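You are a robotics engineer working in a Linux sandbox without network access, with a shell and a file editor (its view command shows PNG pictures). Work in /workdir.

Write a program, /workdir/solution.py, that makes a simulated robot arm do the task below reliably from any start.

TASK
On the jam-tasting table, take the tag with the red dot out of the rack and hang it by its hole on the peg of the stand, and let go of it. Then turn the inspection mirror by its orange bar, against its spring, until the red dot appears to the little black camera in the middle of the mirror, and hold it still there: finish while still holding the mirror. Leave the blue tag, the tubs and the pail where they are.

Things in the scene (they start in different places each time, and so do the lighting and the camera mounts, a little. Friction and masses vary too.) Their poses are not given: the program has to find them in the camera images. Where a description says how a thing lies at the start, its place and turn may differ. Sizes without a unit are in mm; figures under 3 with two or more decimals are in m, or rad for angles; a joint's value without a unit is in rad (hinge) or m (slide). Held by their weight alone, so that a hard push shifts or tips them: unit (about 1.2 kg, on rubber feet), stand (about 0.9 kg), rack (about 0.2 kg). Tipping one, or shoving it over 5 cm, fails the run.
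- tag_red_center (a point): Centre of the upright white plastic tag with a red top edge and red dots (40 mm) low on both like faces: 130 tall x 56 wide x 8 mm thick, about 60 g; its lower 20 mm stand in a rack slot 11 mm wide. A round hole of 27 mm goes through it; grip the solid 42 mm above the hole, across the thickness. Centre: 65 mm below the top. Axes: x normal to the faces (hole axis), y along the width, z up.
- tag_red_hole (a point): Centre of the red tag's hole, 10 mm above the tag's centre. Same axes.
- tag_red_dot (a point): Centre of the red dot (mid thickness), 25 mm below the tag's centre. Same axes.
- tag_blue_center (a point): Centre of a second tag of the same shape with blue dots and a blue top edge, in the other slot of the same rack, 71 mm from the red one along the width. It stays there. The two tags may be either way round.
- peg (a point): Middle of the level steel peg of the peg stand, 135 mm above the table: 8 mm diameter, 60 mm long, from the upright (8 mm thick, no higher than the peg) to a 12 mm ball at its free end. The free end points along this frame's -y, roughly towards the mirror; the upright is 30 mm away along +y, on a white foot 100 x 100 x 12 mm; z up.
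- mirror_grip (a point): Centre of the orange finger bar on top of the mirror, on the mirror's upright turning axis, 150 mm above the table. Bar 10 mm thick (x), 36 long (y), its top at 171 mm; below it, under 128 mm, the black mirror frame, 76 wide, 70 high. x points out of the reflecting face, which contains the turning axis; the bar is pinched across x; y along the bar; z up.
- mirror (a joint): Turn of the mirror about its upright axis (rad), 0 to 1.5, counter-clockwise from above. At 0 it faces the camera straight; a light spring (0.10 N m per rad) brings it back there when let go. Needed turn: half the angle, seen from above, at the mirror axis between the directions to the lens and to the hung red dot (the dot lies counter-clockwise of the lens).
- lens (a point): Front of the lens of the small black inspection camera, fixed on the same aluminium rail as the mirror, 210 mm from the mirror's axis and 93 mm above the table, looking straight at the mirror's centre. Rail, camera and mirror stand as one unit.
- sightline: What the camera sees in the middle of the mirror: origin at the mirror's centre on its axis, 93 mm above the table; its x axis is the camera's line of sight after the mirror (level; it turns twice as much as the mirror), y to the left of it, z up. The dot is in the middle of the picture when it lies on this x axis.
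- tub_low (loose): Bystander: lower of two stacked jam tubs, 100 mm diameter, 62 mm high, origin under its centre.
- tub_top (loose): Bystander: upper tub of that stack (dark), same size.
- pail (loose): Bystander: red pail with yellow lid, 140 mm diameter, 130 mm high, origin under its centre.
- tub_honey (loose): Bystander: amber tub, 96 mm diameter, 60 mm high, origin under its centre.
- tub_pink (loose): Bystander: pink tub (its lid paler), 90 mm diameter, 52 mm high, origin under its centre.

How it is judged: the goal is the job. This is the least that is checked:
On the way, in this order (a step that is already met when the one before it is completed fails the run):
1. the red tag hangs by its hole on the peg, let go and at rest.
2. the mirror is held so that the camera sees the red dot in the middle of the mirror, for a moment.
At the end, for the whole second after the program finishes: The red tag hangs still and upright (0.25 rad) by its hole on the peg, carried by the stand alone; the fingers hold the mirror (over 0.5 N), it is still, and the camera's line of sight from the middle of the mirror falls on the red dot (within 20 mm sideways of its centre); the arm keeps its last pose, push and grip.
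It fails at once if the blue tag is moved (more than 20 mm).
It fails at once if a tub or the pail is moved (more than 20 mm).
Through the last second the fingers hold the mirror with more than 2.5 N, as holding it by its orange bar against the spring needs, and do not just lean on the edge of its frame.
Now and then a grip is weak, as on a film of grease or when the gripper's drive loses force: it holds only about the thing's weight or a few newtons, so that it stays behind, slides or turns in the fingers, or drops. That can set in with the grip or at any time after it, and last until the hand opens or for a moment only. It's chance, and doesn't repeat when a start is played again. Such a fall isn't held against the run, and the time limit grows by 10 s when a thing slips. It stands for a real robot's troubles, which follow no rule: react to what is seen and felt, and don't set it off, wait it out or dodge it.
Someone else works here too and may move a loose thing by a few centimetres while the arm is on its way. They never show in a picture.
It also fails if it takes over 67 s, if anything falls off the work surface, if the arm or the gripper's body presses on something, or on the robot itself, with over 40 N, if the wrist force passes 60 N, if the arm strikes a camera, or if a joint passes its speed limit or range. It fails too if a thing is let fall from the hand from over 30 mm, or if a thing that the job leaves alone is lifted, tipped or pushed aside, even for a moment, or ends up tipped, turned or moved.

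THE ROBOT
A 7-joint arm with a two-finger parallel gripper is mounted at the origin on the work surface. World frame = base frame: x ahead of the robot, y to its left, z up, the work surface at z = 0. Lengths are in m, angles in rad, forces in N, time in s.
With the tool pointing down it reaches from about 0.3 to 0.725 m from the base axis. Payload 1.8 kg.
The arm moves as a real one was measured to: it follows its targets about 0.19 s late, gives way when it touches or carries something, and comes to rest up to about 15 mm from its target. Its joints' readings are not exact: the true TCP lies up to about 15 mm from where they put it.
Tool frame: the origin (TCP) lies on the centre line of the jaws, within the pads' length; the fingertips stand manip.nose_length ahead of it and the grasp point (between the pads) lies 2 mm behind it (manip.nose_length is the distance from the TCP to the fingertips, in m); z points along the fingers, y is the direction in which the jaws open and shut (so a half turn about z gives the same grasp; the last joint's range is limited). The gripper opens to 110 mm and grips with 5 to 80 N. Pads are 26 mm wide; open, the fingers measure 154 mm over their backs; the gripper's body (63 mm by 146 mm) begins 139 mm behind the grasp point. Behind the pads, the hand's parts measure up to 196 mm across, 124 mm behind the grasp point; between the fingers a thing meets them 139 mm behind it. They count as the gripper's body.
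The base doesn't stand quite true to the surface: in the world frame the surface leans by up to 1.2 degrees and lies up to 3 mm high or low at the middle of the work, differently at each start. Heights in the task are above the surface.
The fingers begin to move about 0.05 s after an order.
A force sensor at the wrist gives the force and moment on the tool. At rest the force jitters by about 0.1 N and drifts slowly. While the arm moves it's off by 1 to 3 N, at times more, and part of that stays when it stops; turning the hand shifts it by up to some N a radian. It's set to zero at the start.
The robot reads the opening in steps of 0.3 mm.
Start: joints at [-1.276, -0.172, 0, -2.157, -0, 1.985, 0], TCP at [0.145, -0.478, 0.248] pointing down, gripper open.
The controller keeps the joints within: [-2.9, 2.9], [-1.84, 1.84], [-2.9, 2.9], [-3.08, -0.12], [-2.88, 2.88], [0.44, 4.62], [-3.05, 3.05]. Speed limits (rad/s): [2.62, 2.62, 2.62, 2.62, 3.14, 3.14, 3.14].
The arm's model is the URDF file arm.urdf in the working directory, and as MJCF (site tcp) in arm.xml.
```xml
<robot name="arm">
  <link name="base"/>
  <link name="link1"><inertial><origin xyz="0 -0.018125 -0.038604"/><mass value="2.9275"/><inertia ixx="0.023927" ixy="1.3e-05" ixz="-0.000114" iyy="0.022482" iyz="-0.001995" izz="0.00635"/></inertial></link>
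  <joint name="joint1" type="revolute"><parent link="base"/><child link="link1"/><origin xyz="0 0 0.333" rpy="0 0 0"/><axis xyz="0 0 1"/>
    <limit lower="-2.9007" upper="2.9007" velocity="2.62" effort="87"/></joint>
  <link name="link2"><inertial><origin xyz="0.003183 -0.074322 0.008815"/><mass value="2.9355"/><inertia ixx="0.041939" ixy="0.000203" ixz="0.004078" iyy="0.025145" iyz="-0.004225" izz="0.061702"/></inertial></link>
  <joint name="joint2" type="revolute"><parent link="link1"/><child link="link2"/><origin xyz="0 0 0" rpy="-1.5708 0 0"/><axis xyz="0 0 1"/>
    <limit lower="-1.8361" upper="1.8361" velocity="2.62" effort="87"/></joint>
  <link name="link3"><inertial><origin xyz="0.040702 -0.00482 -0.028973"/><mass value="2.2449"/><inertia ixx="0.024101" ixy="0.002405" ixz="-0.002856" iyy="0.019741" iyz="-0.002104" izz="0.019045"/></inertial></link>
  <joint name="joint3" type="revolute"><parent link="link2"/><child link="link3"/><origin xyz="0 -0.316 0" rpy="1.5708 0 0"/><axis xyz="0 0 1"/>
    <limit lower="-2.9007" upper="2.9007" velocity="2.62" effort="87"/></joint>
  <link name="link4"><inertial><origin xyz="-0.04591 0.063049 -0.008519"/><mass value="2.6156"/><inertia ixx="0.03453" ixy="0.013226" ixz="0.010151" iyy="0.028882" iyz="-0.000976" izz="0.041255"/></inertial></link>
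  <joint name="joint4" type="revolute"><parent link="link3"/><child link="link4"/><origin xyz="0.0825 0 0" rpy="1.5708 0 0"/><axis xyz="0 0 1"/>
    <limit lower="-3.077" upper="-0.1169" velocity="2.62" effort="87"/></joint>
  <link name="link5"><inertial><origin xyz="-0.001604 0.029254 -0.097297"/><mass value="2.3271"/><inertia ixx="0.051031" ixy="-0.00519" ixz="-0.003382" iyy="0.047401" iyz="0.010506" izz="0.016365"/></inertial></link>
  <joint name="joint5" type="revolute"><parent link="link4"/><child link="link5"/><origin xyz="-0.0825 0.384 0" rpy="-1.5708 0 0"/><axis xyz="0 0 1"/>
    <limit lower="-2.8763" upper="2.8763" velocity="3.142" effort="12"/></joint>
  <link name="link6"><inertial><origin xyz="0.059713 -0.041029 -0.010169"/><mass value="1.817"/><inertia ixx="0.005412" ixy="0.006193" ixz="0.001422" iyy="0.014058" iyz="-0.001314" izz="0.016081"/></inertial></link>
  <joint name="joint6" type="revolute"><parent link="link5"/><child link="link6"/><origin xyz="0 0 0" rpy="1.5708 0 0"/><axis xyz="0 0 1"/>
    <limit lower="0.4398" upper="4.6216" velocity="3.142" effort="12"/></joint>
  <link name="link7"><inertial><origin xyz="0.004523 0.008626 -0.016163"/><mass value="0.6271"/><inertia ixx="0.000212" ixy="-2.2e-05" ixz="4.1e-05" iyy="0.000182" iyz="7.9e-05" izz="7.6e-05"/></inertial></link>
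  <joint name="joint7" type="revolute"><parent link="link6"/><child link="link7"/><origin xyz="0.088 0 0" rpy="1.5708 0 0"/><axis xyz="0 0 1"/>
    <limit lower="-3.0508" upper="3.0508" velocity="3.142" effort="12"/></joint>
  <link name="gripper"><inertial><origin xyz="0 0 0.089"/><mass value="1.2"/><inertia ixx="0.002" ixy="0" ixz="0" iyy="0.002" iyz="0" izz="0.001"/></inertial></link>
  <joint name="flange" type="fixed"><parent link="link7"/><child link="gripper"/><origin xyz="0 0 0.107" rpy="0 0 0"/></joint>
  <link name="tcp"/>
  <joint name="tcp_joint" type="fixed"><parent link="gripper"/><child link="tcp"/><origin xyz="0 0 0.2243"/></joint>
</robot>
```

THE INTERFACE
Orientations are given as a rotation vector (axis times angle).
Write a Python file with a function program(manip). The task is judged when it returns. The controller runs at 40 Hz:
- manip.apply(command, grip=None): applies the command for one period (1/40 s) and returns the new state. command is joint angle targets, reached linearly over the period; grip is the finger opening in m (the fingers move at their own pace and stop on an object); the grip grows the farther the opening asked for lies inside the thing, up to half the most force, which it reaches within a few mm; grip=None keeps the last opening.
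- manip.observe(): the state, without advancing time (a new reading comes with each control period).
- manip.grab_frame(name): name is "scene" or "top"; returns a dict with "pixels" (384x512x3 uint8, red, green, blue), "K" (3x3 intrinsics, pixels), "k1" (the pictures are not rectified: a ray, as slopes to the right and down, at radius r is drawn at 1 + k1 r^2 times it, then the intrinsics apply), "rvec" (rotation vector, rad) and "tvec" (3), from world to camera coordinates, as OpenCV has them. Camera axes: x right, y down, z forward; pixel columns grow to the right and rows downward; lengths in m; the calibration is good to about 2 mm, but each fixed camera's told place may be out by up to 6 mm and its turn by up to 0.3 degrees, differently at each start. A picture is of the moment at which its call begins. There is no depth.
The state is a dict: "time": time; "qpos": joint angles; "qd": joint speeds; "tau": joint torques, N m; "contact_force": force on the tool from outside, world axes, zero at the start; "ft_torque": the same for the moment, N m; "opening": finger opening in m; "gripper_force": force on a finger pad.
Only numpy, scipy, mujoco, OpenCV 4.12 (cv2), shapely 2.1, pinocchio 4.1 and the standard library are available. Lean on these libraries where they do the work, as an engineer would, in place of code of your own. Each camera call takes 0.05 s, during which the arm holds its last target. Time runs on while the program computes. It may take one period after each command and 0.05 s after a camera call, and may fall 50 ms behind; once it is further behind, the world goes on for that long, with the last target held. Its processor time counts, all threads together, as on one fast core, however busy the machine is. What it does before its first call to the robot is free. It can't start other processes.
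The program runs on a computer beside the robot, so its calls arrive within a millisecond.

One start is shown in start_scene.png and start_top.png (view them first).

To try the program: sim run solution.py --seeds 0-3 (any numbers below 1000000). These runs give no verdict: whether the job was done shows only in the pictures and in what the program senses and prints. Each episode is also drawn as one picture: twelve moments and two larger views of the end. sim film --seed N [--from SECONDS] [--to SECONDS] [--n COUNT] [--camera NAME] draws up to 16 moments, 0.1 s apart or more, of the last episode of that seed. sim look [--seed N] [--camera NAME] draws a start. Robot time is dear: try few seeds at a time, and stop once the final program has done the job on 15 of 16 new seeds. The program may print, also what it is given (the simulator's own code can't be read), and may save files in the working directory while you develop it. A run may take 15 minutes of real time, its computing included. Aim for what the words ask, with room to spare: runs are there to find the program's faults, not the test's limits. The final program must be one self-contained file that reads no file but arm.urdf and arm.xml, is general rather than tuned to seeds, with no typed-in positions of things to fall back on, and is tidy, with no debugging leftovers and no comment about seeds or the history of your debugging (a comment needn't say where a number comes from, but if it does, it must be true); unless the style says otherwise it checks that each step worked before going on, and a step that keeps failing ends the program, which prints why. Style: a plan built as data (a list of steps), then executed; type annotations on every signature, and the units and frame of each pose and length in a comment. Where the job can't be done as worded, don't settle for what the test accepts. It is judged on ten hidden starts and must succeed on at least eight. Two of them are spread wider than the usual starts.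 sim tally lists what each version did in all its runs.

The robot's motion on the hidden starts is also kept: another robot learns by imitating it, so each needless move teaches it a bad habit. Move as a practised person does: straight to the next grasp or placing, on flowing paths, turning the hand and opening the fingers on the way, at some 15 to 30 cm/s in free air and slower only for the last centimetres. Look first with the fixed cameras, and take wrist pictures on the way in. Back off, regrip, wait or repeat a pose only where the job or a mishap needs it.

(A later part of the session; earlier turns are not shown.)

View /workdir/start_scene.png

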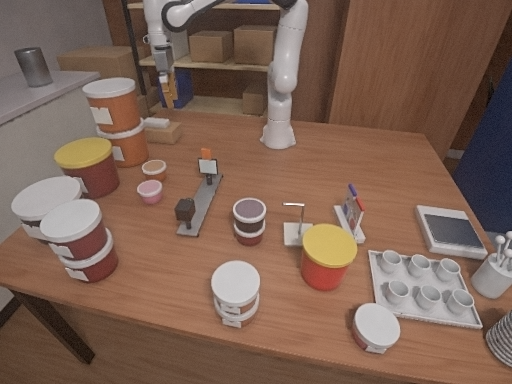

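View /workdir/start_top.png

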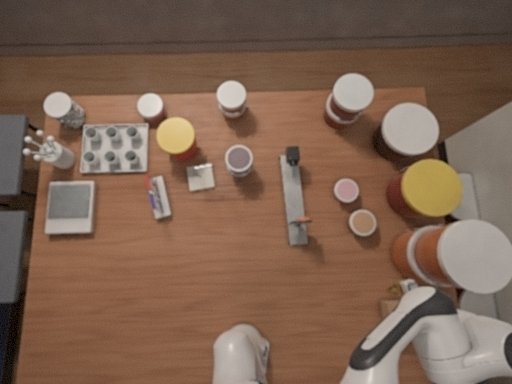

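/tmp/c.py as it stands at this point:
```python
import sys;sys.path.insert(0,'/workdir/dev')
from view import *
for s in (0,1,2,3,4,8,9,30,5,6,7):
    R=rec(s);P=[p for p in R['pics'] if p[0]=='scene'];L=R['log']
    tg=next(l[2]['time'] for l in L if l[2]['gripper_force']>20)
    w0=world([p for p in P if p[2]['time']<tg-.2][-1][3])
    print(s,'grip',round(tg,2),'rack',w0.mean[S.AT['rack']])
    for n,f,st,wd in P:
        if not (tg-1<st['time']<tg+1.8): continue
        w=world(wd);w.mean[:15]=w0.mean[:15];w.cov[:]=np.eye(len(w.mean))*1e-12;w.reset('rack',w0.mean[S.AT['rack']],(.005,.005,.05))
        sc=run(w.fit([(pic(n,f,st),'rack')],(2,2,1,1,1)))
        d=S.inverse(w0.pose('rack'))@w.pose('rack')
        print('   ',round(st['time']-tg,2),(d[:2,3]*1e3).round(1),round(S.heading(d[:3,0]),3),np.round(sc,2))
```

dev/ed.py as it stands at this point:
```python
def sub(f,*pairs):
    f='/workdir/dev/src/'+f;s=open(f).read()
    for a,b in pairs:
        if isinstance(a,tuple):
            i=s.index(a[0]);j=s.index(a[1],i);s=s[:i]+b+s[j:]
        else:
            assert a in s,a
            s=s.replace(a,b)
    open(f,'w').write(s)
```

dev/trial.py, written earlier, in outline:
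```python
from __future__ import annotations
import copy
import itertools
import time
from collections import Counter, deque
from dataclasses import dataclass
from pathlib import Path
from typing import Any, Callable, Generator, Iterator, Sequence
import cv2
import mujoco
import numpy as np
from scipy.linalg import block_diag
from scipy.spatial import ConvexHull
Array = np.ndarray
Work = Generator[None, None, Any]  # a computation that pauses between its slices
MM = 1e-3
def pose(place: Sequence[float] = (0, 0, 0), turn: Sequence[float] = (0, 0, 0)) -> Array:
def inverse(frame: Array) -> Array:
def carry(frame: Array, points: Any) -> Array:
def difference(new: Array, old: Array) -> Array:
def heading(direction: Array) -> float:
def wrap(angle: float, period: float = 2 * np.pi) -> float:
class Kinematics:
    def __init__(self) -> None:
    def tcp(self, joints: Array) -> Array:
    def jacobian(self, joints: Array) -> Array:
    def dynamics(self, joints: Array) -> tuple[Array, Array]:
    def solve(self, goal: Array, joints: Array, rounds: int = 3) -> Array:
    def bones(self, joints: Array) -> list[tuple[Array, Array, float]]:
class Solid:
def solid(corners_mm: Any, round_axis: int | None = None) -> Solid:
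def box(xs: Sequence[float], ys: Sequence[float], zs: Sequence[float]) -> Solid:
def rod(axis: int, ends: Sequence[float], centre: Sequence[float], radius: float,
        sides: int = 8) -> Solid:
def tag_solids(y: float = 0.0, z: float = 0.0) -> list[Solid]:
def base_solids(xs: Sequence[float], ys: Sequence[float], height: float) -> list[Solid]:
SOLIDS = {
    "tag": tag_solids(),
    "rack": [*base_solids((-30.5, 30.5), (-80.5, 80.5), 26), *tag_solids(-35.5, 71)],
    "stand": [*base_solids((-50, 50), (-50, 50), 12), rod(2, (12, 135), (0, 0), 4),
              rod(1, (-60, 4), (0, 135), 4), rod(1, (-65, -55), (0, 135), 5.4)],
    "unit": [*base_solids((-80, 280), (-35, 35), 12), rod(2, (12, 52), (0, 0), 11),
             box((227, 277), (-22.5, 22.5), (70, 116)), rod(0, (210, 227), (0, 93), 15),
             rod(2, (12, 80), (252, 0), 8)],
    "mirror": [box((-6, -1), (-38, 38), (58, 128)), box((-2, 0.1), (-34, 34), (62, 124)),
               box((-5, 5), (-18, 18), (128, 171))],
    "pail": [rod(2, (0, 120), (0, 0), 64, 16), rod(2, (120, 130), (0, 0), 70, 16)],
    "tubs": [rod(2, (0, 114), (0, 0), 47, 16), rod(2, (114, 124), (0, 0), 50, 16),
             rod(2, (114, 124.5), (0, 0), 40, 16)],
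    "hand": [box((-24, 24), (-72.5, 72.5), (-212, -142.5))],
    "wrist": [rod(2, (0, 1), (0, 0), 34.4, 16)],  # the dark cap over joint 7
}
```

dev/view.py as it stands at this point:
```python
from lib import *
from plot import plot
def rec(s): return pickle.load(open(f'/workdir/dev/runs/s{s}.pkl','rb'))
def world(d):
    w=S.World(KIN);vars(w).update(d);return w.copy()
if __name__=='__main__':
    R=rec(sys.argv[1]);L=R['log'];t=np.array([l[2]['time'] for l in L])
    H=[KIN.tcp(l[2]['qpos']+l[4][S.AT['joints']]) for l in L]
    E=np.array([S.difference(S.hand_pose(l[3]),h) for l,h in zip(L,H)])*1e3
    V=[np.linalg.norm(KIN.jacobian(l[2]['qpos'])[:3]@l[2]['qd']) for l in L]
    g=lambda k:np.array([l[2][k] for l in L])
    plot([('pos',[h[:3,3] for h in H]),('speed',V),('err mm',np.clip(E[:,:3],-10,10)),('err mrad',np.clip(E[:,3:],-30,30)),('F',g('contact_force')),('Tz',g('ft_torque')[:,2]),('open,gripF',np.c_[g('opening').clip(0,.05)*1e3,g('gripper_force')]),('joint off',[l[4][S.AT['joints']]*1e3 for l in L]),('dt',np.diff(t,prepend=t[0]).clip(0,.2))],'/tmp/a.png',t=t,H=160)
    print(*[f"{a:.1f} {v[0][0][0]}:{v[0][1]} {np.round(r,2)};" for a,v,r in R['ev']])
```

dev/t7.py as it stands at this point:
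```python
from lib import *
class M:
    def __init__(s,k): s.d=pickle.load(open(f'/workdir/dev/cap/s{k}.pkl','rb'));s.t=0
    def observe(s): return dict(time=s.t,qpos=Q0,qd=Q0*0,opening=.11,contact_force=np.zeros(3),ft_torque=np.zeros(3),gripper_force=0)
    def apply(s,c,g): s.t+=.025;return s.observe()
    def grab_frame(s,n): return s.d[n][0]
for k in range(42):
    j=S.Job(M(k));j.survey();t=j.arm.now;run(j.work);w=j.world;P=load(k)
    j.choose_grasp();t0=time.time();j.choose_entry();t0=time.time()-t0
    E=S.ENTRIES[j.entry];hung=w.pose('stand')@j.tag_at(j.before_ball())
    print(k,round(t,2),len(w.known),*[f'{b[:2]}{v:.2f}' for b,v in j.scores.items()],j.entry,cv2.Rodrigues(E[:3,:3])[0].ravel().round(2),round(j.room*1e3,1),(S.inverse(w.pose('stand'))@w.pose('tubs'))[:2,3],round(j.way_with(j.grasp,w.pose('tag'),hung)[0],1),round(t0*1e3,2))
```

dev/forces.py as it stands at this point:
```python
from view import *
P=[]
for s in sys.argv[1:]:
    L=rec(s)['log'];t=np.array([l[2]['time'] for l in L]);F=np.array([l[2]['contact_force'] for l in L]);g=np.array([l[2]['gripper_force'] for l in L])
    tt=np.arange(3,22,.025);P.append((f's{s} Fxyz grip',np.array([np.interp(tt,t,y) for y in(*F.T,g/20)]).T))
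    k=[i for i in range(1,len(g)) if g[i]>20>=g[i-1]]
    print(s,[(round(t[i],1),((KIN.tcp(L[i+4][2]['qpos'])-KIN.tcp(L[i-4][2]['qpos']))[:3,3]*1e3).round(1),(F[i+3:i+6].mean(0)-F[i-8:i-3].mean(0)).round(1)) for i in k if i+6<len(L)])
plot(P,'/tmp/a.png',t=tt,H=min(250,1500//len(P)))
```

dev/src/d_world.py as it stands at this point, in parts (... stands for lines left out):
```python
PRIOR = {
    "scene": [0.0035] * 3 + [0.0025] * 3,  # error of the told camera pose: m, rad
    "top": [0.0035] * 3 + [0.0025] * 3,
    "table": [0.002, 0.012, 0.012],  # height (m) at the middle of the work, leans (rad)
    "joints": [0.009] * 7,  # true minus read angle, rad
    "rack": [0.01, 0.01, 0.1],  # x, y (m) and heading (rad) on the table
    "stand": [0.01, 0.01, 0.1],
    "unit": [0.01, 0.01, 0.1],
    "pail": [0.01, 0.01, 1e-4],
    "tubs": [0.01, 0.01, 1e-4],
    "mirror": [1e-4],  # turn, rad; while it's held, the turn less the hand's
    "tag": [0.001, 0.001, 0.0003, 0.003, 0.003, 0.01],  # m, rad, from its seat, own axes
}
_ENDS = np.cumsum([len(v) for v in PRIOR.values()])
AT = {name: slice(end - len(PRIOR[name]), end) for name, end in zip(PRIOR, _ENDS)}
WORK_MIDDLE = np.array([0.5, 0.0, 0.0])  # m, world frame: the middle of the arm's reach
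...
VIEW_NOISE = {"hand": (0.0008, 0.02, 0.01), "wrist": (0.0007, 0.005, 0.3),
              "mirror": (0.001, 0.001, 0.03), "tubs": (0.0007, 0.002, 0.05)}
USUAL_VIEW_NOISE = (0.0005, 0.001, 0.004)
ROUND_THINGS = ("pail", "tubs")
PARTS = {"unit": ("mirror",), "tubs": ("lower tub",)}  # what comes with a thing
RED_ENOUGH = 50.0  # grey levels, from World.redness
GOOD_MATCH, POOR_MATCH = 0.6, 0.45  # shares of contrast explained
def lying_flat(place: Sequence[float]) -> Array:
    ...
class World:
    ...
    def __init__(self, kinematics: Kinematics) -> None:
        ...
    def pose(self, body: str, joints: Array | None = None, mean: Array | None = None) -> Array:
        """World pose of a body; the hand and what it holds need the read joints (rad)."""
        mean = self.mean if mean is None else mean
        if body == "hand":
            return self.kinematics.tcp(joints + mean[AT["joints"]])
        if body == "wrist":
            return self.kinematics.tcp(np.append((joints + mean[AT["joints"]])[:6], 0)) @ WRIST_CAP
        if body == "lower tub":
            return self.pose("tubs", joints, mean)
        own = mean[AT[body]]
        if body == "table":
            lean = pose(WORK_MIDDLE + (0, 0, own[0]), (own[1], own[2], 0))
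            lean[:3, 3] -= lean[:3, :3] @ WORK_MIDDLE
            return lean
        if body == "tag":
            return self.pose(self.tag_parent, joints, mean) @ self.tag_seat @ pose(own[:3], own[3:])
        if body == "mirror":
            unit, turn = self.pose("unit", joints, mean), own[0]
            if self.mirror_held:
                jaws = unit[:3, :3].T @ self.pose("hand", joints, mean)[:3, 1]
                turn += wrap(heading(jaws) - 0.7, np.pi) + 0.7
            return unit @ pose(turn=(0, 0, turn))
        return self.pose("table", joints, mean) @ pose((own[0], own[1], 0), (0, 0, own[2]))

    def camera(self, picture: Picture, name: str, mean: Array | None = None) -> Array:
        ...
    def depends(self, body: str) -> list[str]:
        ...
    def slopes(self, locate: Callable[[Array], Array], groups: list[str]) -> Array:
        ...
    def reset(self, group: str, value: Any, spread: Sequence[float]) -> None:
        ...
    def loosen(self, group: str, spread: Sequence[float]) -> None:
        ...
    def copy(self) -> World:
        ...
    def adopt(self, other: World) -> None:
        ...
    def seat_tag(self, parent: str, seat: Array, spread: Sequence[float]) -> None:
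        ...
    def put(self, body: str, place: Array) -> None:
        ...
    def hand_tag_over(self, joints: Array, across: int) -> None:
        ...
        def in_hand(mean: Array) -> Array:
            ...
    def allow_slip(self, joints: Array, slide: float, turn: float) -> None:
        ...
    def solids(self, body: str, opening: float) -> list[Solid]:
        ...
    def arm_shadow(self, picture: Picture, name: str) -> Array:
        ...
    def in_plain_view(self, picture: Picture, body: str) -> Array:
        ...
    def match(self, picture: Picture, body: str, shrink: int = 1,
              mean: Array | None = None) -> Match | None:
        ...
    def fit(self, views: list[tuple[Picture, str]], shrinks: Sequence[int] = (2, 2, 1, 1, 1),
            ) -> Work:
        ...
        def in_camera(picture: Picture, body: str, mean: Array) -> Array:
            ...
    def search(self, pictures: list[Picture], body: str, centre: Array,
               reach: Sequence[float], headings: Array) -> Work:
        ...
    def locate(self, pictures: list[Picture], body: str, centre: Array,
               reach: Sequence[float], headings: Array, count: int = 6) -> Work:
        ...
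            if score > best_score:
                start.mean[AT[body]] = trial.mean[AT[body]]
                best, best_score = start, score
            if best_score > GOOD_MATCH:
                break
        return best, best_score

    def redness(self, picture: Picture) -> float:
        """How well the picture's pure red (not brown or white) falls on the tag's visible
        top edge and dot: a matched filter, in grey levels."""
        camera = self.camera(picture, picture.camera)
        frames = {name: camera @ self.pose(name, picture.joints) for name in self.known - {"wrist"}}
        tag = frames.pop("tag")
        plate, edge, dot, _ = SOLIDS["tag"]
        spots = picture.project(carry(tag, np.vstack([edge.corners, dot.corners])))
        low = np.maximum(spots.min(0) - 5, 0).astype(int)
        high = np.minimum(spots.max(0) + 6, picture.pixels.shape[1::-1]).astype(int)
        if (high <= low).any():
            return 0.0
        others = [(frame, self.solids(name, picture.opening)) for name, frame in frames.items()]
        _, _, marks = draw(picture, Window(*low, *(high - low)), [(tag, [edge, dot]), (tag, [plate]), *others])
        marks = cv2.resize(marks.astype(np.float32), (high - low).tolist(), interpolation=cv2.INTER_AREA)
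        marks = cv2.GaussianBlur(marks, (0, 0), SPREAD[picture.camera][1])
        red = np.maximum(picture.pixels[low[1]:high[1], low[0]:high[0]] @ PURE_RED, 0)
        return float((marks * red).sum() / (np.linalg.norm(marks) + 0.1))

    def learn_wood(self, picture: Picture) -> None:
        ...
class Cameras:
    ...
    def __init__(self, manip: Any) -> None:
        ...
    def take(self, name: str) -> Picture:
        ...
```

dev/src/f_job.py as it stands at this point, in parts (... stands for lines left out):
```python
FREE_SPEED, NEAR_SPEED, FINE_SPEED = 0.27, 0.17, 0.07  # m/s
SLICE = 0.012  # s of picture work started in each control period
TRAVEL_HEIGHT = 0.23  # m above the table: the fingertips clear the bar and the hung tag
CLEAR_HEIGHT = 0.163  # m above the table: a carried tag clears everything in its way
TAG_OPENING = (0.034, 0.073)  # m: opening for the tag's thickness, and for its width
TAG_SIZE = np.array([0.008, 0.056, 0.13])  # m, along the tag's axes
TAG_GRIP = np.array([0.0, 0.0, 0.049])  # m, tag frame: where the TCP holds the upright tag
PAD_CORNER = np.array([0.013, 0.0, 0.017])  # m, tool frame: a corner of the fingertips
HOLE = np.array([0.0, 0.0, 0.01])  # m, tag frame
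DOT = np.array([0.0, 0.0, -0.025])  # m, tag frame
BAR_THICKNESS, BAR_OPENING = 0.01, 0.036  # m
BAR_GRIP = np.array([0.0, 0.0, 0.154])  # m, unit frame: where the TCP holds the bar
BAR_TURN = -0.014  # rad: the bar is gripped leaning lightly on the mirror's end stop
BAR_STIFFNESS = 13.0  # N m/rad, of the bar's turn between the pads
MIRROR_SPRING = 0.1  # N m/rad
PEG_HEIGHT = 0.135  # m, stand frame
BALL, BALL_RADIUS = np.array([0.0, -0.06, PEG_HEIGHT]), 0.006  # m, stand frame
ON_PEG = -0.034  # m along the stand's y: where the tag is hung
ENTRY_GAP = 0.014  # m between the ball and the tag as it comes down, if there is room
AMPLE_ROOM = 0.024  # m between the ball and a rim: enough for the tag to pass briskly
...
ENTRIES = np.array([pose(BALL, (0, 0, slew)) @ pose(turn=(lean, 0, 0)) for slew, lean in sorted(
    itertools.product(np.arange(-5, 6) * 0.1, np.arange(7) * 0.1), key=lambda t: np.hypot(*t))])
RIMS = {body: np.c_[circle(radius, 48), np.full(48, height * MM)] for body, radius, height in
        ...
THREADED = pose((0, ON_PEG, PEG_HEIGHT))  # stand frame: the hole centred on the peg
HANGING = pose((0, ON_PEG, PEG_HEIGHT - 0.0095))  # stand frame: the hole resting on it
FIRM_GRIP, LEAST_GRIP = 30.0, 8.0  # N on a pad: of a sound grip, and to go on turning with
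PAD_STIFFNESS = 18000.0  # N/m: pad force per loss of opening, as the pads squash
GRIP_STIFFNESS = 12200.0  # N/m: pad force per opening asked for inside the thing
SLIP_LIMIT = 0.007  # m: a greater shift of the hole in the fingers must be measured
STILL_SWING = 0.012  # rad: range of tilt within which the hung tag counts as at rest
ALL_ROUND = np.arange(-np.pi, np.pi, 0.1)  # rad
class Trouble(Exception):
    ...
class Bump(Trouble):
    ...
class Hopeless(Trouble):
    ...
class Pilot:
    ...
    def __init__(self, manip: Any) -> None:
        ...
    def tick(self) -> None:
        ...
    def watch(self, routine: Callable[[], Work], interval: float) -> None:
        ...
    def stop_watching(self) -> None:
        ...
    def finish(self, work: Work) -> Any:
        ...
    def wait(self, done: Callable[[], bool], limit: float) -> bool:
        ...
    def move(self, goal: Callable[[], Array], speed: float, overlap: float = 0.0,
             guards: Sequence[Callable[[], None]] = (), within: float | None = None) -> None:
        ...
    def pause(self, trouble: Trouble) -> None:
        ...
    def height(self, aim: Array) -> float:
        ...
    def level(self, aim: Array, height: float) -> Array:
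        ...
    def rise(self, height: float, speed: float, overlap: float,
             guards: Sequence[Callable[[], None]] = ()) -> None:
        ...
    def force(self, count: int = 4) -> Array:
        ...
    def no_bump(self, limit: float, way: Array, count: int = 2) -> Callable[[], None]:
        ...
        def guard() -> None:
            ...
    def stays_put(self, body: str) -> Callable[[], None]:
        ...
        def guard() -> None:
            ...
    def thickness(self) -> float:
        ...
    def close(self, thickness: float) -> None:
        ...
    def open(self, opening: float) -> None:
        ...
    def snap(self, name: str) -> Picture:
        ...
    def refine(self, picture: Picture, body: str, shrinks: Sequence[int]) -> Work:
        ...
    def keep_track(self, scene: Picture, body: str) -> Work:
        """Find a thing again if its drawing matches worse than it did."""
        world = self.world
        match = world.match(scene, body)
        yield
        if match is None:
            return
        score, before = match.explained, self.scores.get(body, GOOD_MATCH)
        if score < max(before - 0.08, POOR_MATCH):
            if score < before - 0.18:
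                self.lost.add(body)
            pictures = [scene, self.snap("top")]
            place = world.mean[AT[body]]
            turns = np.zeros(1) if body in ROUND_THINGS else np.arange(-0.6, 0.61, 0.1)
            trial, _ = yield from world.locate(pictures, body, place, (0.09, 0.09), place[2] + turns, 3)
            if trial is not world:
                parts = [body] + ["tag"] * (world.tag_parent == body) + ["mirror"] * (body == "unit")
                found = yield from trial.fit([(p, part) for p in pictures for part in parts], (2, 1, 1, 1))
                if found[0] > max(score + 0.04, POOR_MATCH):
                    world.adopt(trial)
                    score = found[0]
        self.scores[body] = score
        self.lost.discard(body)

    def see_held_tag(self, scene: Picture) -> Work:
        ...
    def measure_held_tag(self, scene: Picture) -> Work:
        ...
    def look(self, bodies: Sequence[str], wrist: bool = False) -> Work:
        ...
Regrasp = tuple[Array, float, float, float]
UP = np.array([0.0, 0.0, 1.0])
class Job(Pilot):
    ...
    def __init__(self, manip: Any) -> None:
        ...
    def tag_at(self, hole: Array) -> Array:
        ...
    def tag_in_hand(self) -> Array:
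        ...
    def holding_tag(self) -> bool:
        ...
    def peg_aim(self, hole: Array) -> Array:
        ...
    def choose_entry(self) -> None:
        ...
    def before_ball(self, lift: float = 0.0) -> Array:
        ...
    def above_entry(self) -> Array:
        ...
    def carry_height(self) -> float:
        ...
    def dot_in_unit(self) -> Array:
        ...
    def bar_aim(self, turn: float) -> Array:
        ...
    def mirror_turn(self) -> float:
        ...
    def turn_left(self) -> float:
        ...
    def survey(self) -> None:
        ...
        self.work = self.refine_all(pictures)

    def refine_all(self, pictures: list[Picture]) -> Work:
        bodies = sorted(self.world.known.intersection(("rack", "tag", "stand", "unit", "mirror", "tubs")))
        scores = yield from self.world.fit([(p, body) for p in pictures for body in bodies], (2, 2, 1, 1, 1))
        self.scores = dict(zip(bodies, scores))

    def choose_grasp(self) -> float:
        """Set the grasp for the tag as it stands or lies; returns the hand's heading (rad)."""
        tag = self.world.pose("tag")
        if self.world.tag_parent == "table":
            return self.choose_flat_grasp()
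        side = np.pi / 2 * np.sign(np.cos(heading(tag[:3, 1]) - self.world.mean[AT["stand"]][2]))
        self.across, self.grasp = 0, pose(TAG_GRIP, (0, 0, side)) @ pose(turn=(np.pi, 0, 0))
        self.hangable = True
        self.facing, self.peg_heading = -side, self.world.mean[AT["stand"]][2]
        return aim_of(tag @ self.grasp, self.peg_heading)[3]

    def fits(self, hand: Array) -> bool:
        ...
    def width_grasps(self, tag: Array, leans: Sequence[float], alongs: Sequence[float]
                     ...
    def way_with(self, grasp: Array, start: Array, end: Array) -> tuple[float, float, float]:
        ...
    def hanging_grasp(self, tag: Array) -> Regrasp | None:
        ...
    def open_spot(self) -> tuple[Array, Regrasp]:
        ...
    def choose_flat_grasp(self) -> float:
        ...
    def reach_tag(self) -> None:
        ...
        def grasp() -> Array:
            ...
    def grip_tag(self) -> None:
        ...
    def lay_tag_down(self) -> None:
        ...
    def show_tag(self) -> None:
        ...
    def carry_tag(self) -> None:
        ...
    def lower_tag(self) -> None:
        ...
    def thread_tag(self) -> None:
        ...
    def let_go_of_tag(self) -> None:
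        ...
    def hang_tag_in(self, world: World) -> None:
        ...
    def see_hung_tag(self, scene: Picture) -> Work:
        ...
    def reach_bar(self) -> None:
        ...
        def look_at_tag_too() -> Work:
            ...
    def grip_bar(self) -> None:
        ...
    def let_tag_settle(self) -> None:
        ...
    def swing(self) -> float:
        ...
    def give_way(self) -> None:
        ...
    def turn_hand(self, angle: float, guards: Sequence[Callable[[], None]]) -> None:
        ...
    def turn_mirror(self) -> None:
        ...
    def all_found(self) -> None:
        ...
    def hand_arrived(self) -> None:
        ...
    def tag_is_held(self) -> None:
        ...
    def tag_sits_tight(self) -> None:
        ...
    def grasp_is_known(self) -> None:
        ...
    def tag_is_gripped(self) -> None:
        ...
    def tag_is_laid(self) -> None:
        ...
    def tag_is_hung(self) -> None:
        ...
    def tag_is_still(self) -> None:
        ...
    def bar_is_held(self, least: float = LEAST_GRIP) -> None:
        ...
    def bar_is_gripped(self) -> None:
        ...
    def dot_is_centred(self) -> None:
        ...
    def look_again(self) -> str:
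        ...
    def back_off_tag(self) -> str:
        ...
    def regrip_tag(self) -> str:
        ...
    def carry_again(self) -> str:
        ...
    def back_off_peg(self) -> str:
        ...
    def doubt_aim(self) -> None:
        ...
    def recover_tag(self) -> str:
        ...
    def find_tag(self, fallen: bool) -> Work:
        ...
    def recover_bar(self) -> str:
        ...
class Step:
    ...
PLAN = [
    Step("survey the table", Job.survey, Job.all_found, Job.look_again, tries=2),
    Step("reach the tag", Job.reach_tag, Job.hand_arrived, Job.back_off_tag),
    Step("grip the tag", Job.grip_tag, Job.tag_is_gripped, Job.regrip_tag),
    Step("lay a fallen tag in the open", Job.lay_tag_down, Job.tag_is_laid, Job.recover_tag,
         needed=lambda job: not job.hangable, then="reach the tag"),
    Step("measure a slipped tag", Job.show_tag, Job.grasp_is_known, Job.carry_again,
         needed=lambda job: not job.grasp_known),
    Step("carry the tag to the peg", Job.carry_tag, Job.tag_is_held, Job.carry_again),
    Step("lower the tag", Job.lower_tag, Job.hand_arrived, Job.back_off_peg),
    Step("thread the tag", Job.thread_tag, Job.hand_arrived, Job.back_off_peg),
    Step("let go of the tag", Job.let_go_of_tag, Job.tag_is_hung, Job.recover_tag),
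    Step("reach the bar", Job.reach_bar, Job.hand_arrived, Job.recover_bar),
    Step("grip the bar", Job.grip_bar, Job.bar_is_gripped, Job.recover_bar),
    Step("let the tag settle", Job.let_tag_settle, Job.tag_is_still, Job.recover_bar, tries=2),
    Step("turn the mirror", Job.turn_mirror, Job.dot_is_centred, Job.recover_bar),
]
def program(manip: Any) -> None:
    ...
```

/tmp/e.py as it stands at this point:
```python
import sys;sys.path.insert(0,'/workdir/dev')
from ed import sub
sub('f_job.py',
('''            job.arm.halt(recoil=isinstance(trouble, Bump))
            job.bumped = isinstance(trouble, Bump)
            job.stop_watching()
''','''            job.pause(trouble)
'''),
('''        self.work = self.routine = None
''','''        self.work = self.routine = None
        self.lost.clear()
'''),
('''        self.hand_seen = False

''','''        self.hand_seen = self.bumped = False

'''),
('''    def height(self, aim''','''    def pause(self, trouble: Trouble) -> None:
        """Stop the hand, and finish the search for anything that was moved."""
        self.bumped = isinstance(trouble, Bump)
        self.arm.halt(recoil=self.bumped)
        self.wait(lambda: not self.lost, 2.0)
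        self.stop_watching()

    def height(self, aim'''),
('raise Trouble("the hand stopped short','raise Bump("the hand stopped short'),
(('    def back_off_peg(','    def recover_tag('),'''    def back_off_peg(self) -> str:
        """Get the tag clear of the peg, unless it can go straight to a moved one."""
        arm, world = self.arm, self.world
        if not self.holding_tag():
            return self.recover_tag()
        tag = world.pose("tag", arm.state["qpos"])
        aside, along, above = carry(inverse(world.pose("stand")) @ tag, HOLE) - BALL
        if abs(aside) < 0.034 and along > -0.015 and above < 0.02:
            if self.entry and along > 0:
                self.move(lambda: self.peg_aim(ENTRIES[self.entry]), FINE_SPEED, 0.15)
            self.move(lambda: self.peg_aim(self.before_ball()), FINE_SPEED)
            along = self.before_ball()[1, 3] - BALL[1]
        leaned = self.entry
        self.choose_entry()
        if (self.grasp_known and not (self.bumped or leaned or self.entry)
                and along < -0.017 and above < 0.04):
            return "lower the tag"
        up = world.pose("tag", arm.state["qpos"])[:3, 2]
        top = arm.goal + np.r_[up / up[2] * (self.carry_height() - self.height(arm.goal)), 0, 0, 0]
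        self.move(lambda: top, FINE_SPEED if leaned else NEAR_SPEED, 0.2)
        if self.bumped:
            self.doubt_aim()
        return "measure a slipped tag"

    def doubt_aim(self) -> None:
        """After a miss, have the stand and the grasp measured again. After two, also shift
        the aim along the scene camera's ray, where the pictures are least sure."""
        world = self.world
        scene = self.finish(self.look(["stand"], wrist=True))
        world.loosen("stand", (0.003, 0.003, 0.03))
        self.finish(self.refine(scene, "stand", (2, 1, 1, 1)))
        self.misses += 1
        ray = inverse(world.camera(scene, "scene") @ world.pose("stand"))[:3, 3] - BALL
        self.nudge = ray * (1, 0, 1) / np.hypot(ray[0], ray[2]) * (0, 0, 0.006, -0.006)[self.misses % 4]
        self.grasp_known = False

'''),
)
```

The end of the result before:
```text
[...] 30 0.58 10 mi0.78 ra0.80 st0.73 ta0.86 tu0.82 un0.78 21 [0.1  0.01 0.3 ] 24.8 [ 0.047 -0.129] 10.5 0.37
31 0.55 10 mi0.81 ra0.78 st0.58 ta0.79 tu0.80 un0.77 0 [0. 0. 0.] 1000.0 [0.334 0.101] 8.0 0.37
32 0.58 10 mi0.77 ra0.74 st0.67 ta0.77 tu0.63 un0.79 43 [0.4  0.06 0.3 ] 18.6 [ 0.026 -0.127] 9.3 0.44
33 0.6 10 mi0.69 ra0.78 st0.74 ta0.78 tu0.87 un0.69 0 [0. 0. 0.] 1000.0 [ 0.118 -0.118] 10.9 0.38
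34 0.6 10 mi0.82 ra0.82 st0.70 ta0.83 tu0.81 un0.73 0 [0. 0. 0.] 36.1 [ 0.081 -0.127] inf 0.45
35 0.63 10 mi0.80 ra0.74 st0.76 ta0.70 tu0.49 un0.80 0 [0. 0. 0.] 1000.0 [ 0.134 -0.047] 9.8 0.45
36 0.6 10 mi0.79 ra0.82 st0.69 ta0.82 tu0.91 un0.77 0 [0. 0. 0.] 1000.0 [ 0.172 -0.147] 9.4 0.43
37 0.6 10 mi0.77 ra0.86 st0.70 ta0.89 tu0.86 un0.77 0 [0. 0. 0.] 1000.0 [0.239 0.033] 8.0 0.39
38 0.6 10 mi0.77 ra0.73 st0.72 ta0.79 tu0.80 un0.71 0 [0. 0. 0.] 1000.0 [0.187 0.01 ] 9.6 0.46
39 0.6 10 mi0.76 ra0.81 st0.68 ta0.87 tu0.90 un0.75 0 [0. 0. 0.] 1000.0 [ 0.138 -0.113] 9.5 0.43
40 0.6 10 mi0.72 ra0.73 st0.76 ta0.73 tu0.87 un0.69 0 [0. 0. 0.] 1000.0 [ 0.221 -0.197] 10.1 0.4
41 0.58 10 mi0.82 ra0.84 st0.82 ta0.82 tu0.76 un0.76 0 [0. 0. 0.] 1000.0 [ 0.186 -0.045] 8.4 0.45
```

```bash
cd /workdir/dev; cat > /tmp/c.py <<'E'
import sys;sys.path.insert(0,'/workdir/dev')
exec(open('/workdir/dev/t7.py').read().split('for k in range')[0])
T=[]
for k in (35,32,20,14,31):
    j=S.Job(M(k));j.survey();run(j.work);w=j.world;P=load(k);S.DEBUG=[]
    for p in P: w.match(p,'tubs' if k!=31 else 'stand')
    T+=[show(x,300) for x in S.DEBUG];S.DEBUG=None
grid(T,4,'/tmp/a.png')
for k in (15,34):
    j=S.Job(M(k));j.survey();run(j.work);w=j.world;j.choose_grasp();hung=w.pose('stand')@j.tag_at(j.before_ball())
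    print(w.mean[S.AT['rack']],w.mean[S.AT['stand']],w.mean[S.AT['unit']],j.way_with(j.grasp,w.pose('tag'),hung),j.choose_grasp(),j.peg_heading)
E
OMP_NUM_THREADS=1 python /tmp/c.py
```

View /tmp/a.png

```text
[0.392 0.425 1.947] [ 0.652  0.157 -0.082] [ 0.508 -0.093 -0.185] (inf, np.float64(0.3840030092726573), np.float64(-0.08208103759827598)) 0.38400300927265707 -0.08205902652776328
[0.402 0.425 1.929] [0.631 0.094 0.207] [ 0.42  -0.215  0.063] (inf, np.float64(0.3636302286535613), np.float64(0.20686950055217707)) 0.3636302286535614 0.2068636118852004
```

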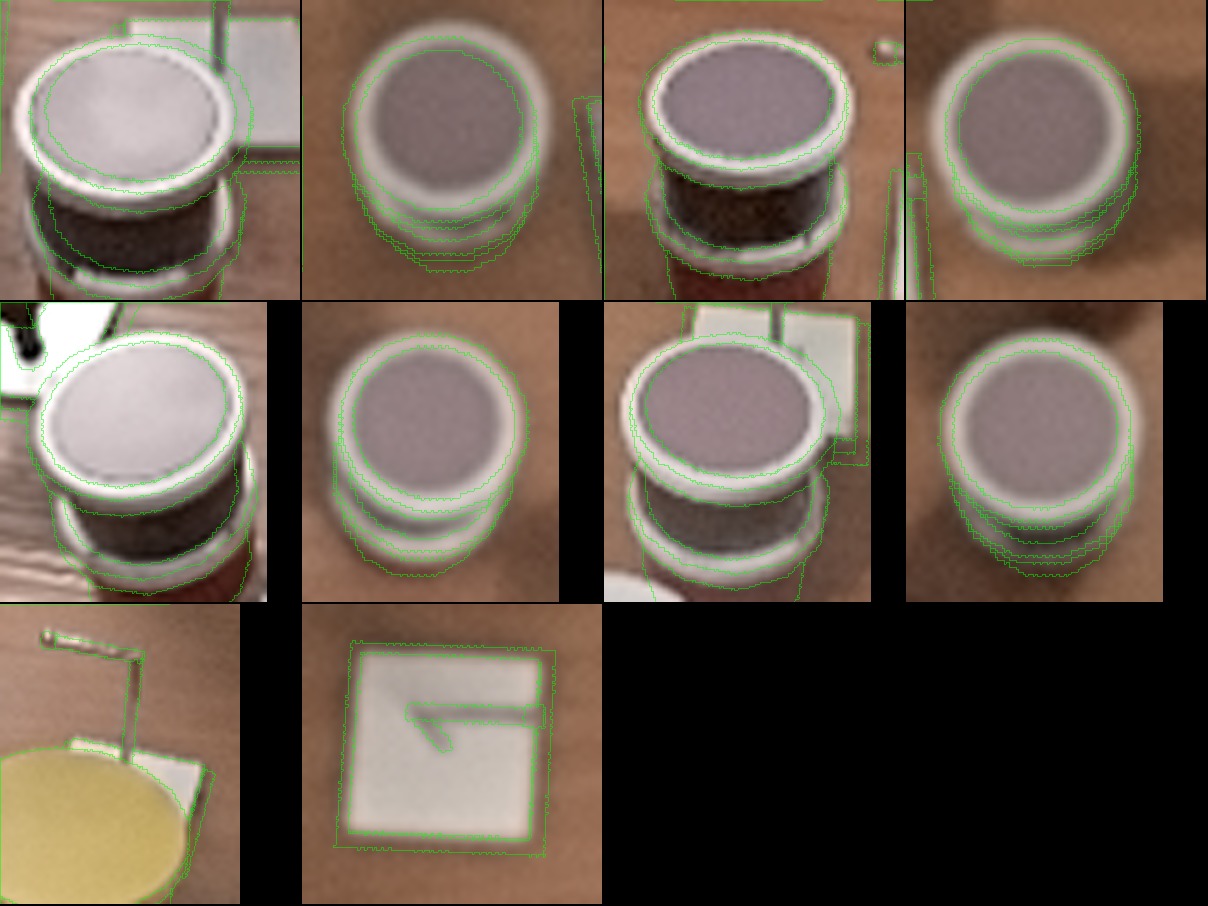

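```bash
cd /workdir/dev; cat > /tmp/c.py <<'E'
import sys;sys.path.insert(0,'/workdir/dev')
exec(open('/workdir/dev/t7.py').read().split('for k in range')[0])
V=[(2,2,1,1,1),(4,4,2,2,1,1),(4,4,4,2,2,2,1,1),(3,3,2,2,1,1),(2,2,2,2,2,1,1,1,1)]
O=[]
for k in range(42):
    j=S.Job(M(k));j.survey();w=j.world;P=load(k)
    run(w.fit([(p,b) for p in P for b in("rack", "tag", "stand", "unit", "mirror")],(2,2,1,1,1)))
    o=[]
    for v in V:
        t=w.copy()
        try: o.append(run(t.fit([(p,'tubs') for p in P],v)))
        except Exception as e: o.append([0,0])
    O.append(o)
O=np.array(O);print(O.mean(0),O.min(0));print(np.sort(O[:,:,0],0)[:8].T)
E
OMP_NUM_THREADS=1 python /tmp/c.py
```

```text
[[0.804 0.859]
 [0.789 0.846]
 [0.79  0.843]
 [0.792 0.853]
 [0.801 0.849]] [[0.435 0.554]
 [0.512 0.565]
 [0.499 0.511]
 [0.502 0.567]
 [0.418 0.496]]
[[0.435 0.535 0.615 0.693 0.703 0.728 0.739 0.739]
 [0.512 0.522 0.627 0.637 0.658 0.674 0.68  0.698]
 [0.499 0.519 0.594 0.643 0.652 0.672 0.675 0.691]
 [0.502 0.518 0.618 0.637 0.666 0.683 0.688 0.701]
 [0.418 0.463 0.596 0.598 0.629 0.713 0.715 0.732]]
```

```bash
cd /workdir/dev; cat > /tmp/c.py <<'E'
import sys;sys.path.insert(0,'/workdir/dev')
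exec(open('/workdir/dev/t7.py').read().split('for k in range')[0])
rod=S.rod
body,lid,disc=S.SOLIDS['tubs'];low=S.SOLIDS['lower tub']
V=[([body,lid,disc],low),([lid,disc],[body]+low),([lid,disc],None),([body,lid,disc],None),([lid],None),([rod(2,(123,124),(0,0),43,16)],None)]
W=[]
for k in range(42):
    j=S.Job(M(k));j.survey();w=j.world;P=load(k)
    run(w.fit([(p,b) for p in P for b in("rack", "tag", "stand", "unit", "mirror")],(2,2,1,1,1)))
    best=None
    for dx in(-.006,0,.006):
      for dy in(-.006,0,.006):
        t=w.copy();t.mean[S.AT['tubs']]+=(dx,dy,0);sc=sum(run(t.fit([(p,'tubs') for p in P],(1,1,1,1))))
        if best is None or sc>best[0]: best=(sc,t.mean[S.AT['tubs']][:2])
    W.append((w,P,best))
print(np.sort([b[0]/2 for _,_,b in W])[:8]);print('start err',np.sort([np.linalg.norm(w.mean[S.AT['tubs']][:2]-b[1])*1e3 for w,_,b in W]).round(1))
for a,b in V:
  for sh in((2,2,1,1,1),(4,4,2,2,1,1)):
    E=[]
    for w,P,best in W:
        t=w.copy();S.SOLIDS['tubs']=a
        if b is None: t.known.discard('lower tub')
        else: S.SOLIDS['lower tub']=b
        sc=run(t.fit([(p,'tubs') for p in P],sh));E.append((np.linalg.norm(t.mean[S.AT['tubs']][:2]-best[1])*1e3,sc[0]))
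    E=np.array(E);print(len(a),b and len(b),sh,np.median(E,0).round(2),np.sort(E[:,0])[-8:].round(1),E[:,1].min().round(2))
E
OMP_NUM_THREADS=1 python /tmp/c.py
```

```text
[0.678 0.686 0.825 0.836 0.853 0.862 0.862 0.863]
start err [0.1 0.5 0.6 0.7 0.7 0.8 0.9 1.  1.  1.1 1.2 1.4 1.5 1.5 1.5 1.7 1.9 2.1 2.1 2.2 2.3 2.6 2.7 2.7 2.9 2.9 2.9 2.9 3.1 3.1 3.3 3.9 3.9 4.1 4.4 4.5 4.6 5.1 5.1 5.3 5.3 5.4]
3 2 (2, 2, 1, 1, 1) [0.75 0.85] [2.7 2.8 3.1 3.4 4.  4.4 5.2 7.4] 0.43
3 2 (4, 4, 2, 2, 1, 1) [0.89 0.82] [2.9 3.3 4.1 4.3 4.5 5.1 7.3 9.4] 0.51
2 3 (2, 2, 1, 1, 1) [0.8  0.86] [2.5 2.6 3.3 3.3 4.1 5.1 8.4 9.5] 0.41
2 3 (4, 4, 2, 2, 1, 1) [1.15 0.84] [ 3.9  4.1  4.3  4.4  6.1  8.1  8.6 12.6] 0.46
2 None (2, 2, 1, 1, 1) [0.81 0.82] [1.9 1.9 2.  2.1 2.8 2.9 3.9 6.9] 0.51
2 None (4, 4, 2, 2, 1, 1) [1.04 0.8 ] [2.1 2.1 2.7 2.8 2.9 3.5 4.  4.4] 0.51
3 None (2, 2, 1, 1, 1) [0.79 0.79] [2.3 2.4 2.5 3.6 4.2 4.5 6.  8.9] 0.43
3 None (4, 4, 2, 2, 1, 1) [0.77 0.77] [2.5 2.5 2.8 3.3 4.1 4.4 4.9 7.8] 0.45
1 None (2, 2, 1, 1, 1) [2.11 0.54] [3.3 3.4 3.4 3.7 4.9 5.2 7.3 9.3] 0.45
1 None (4, 4, 2, 2, 1, 1) [2.09 0.55] [3.6 3.6 4.  4.2 6.2 6.3 6.9 7.8] 0.47
1 None (2, 2, 1, 1, 1) [9.3  0.42] [10.8 10.8 11.1 11.4 11.5 11.8 11.9 13.9] 0.32
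1 None (4, 4, 2, 2, 1, 1) [8.5  0.41] [10.1 10.3 10.4 10.6 11.1 11.2 13.1 15.2] 0.28
```

```bash
cd /workdir/dev; cat > /tmp/e.py <<'E'
import sys;sys.path.insert(0,'/workdir/dev')
from ed import sub
sub('d_world.py',
('''    def redness(self''','''    def fit_tubs(self, pictures: list[Picture]) -> Work:
        """Fit the upper tub from the best of a small grid of places, since its thin rim
        can catch one width off. Returns how well the drawing explains each picture."""
        starts = []
        for shift in patch((-4, 0, 4), (-4, 0, 4)):
            mean = self.mean.copy()
            mean[AT["tubs"]][:2] += shift
            matches = [self.match(picture, "tubs", 1, mean) for picture in pictures]
            starts.append((sum(m.explained for m in matches if m), mean))
            yield
        self.mean = max(starts, key=lambda start: start[0])[1]
        return (yield from self.fit([(picture, "tubs") for picture in pictures], (1, 1, 1)))

    def redness(self'''))
sub('f_job.py',
(('        bodies = sorted(self.world.known.inter','    def choose_grasp('),'''        world = self.world
        bodies = sorted(world.known.intersection(("rack", "tag", "stand", "unit", "mirror")))
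        scores = yield from world.fit([(p, body) for p in pictures for body in bodies], (2, 2, 1, 1, 1))
        self.scores = dict(zip(bodies, scores))
        if "tubs" in world.known:
            self.scores["tubs"], _ = yield from world.fit_tubs(pictures)

'''),
('''                found = yield from trial.fit([(p, part) for p in pictures for part in parts], (2, 1, 1, 1))
''','''                views = [(p, part) for p in pictures for part in parts]
                found = yield from trial.fit_tubs(pictures) if body == "tubs" else trial.fit(views, (2, 1, 1, 1))
'''))
E
python /tmp/e.py; OMP_NUM_THREADS=1 python t7.py | awk '{print $1,$9,$10,$11,$12,$13,$14,$15,$16}' | sort -k2 | head -12;  OMP_NUM_THREADS=1 python t7.py | grep -E '^(2|30|32) '
cat > /tmp/c.py <<'E'
import sys;sys.path.insert(0,'/workdir/dev')
from view import *
for s,t0 in ((8,14),(9,17.4)):
    R=rec(s);n,f,st,wd=[p for p in R['pics'] if p[0]=='scene' and p[2]['time']>t0][0];w=world(wd);p=pic(n,f,st)
    print(w.match(p,'stand').explained)
    for d in S.patch((-4,0,4),(-4,0,4)):
        t=w.copy();t.cov*=1e-4;t.reset('stand',w.mean[S.AT['stand']]+(*d,0),(.01,.01,.1));sc=run(t.fit([(p,'stand')],(1,1,1,1,1)))
        print(s,np.round(sc,2),(t.mean-w.mean)[S.AT['stand']]*1e3)
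E
sed -i 's/own = mean\[AT\[body\]\]/own = mean[AT[body]]/' src/d_world.py; OMP_NUM_THREADS=1 python /tmp/c.py
```

```text
35 tu0.63 0 [0. 0. 0.] 1000.0 [ 0.135
14 tu0.66 0 [0. 0. 0.] 1000.0 [ 0.136
20 tu0.70 0 [0. 0. 0.] 1000.0 [ 0.154
6 tu0.73 0 [0. 0. 0.] 1000.0 [-0.138 0.035]
26 tu0.80 0 [0. 0. 0.] 1000.0 [ 0.136
23 tu0.80 0 [0. 0. 0.] 1000.0 [ 0.234
11 tu0.81 0 [0. 0. 0.] 1000.0 [ 0.274
32 tu0.81 43 [0.4 0.06 0.3 ] 16.3 [
5 tu0.82 0 [0. 0. 0.] 1000.0 [0.147 0.024]
28 tu0.82 0 [0. 0. 0.] 73.6 [ 0.068
1 tu0.83 0 [0. 0. 0.] 1000.0 [ 0.103
12 tu0.83 0 [0. 0. 0.] 1000.0 [ 0.164
2 0.48 10 mi0.78 ra0.79 st0.75 ta0.86 un0.79 tu0.85 0 [0. 0. 0.] 24.5 [ 0.046 -0.144] 8.6 0.3
30 0.48 10 mi0.80 ra0.80 st0.73 ta0.86 un0.77 tu0.85 32 [0.1  0.02 0.4 ] 25.0 [ 0.046 -0.127] 10.7 0.36
32 0.48 10 mi0.77 ra0.74 st0.70 ta0.76 un0.79 tu0.81 43 [0.4  0.06 0.3 ] 16.3 [ 0.025 -0.125] 9.3 0.3
0.6256854041786104
8 [0.63] [ 0.406  0.283 -8.051]
8 [0.63] [ 0.408  0.31  -7.578]
8 [0.63] [ 0.406  0.341 -7.214]
8 [0.63] [ 0.434  0.288 -7.482]
8 [0.63] [ 0.427  0.3   -7.44 ]
8 [0.63] [ 0.455  0.33  -6.421]
8 [0.63] [ 0.475  0.282 -7.251]
8 [0.63] [ 0.472  0.31  -7.707]
8 [0.61] [ 0.228  0.179 -2.149]
0.6542228297880779
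9 [0.65] [ 0.194  0.323 -0.488]
9 [0.65] [0.24  0.549 2.357]
9 [0.65] [ 0.294  0.415 15.115]
9 [0.66] [ 0.3    0.039 14.059]
9 [0.65] [0.241 0.399 1.322]
9 [0.65] [ 0.3    0.386 14.415]
9 [0.66] [ 0.261  0.036 13.167]
9 [0.65] [0.29  0.251 9.538]
9 [0.65] [ 0.291  0.419 14.057]
```

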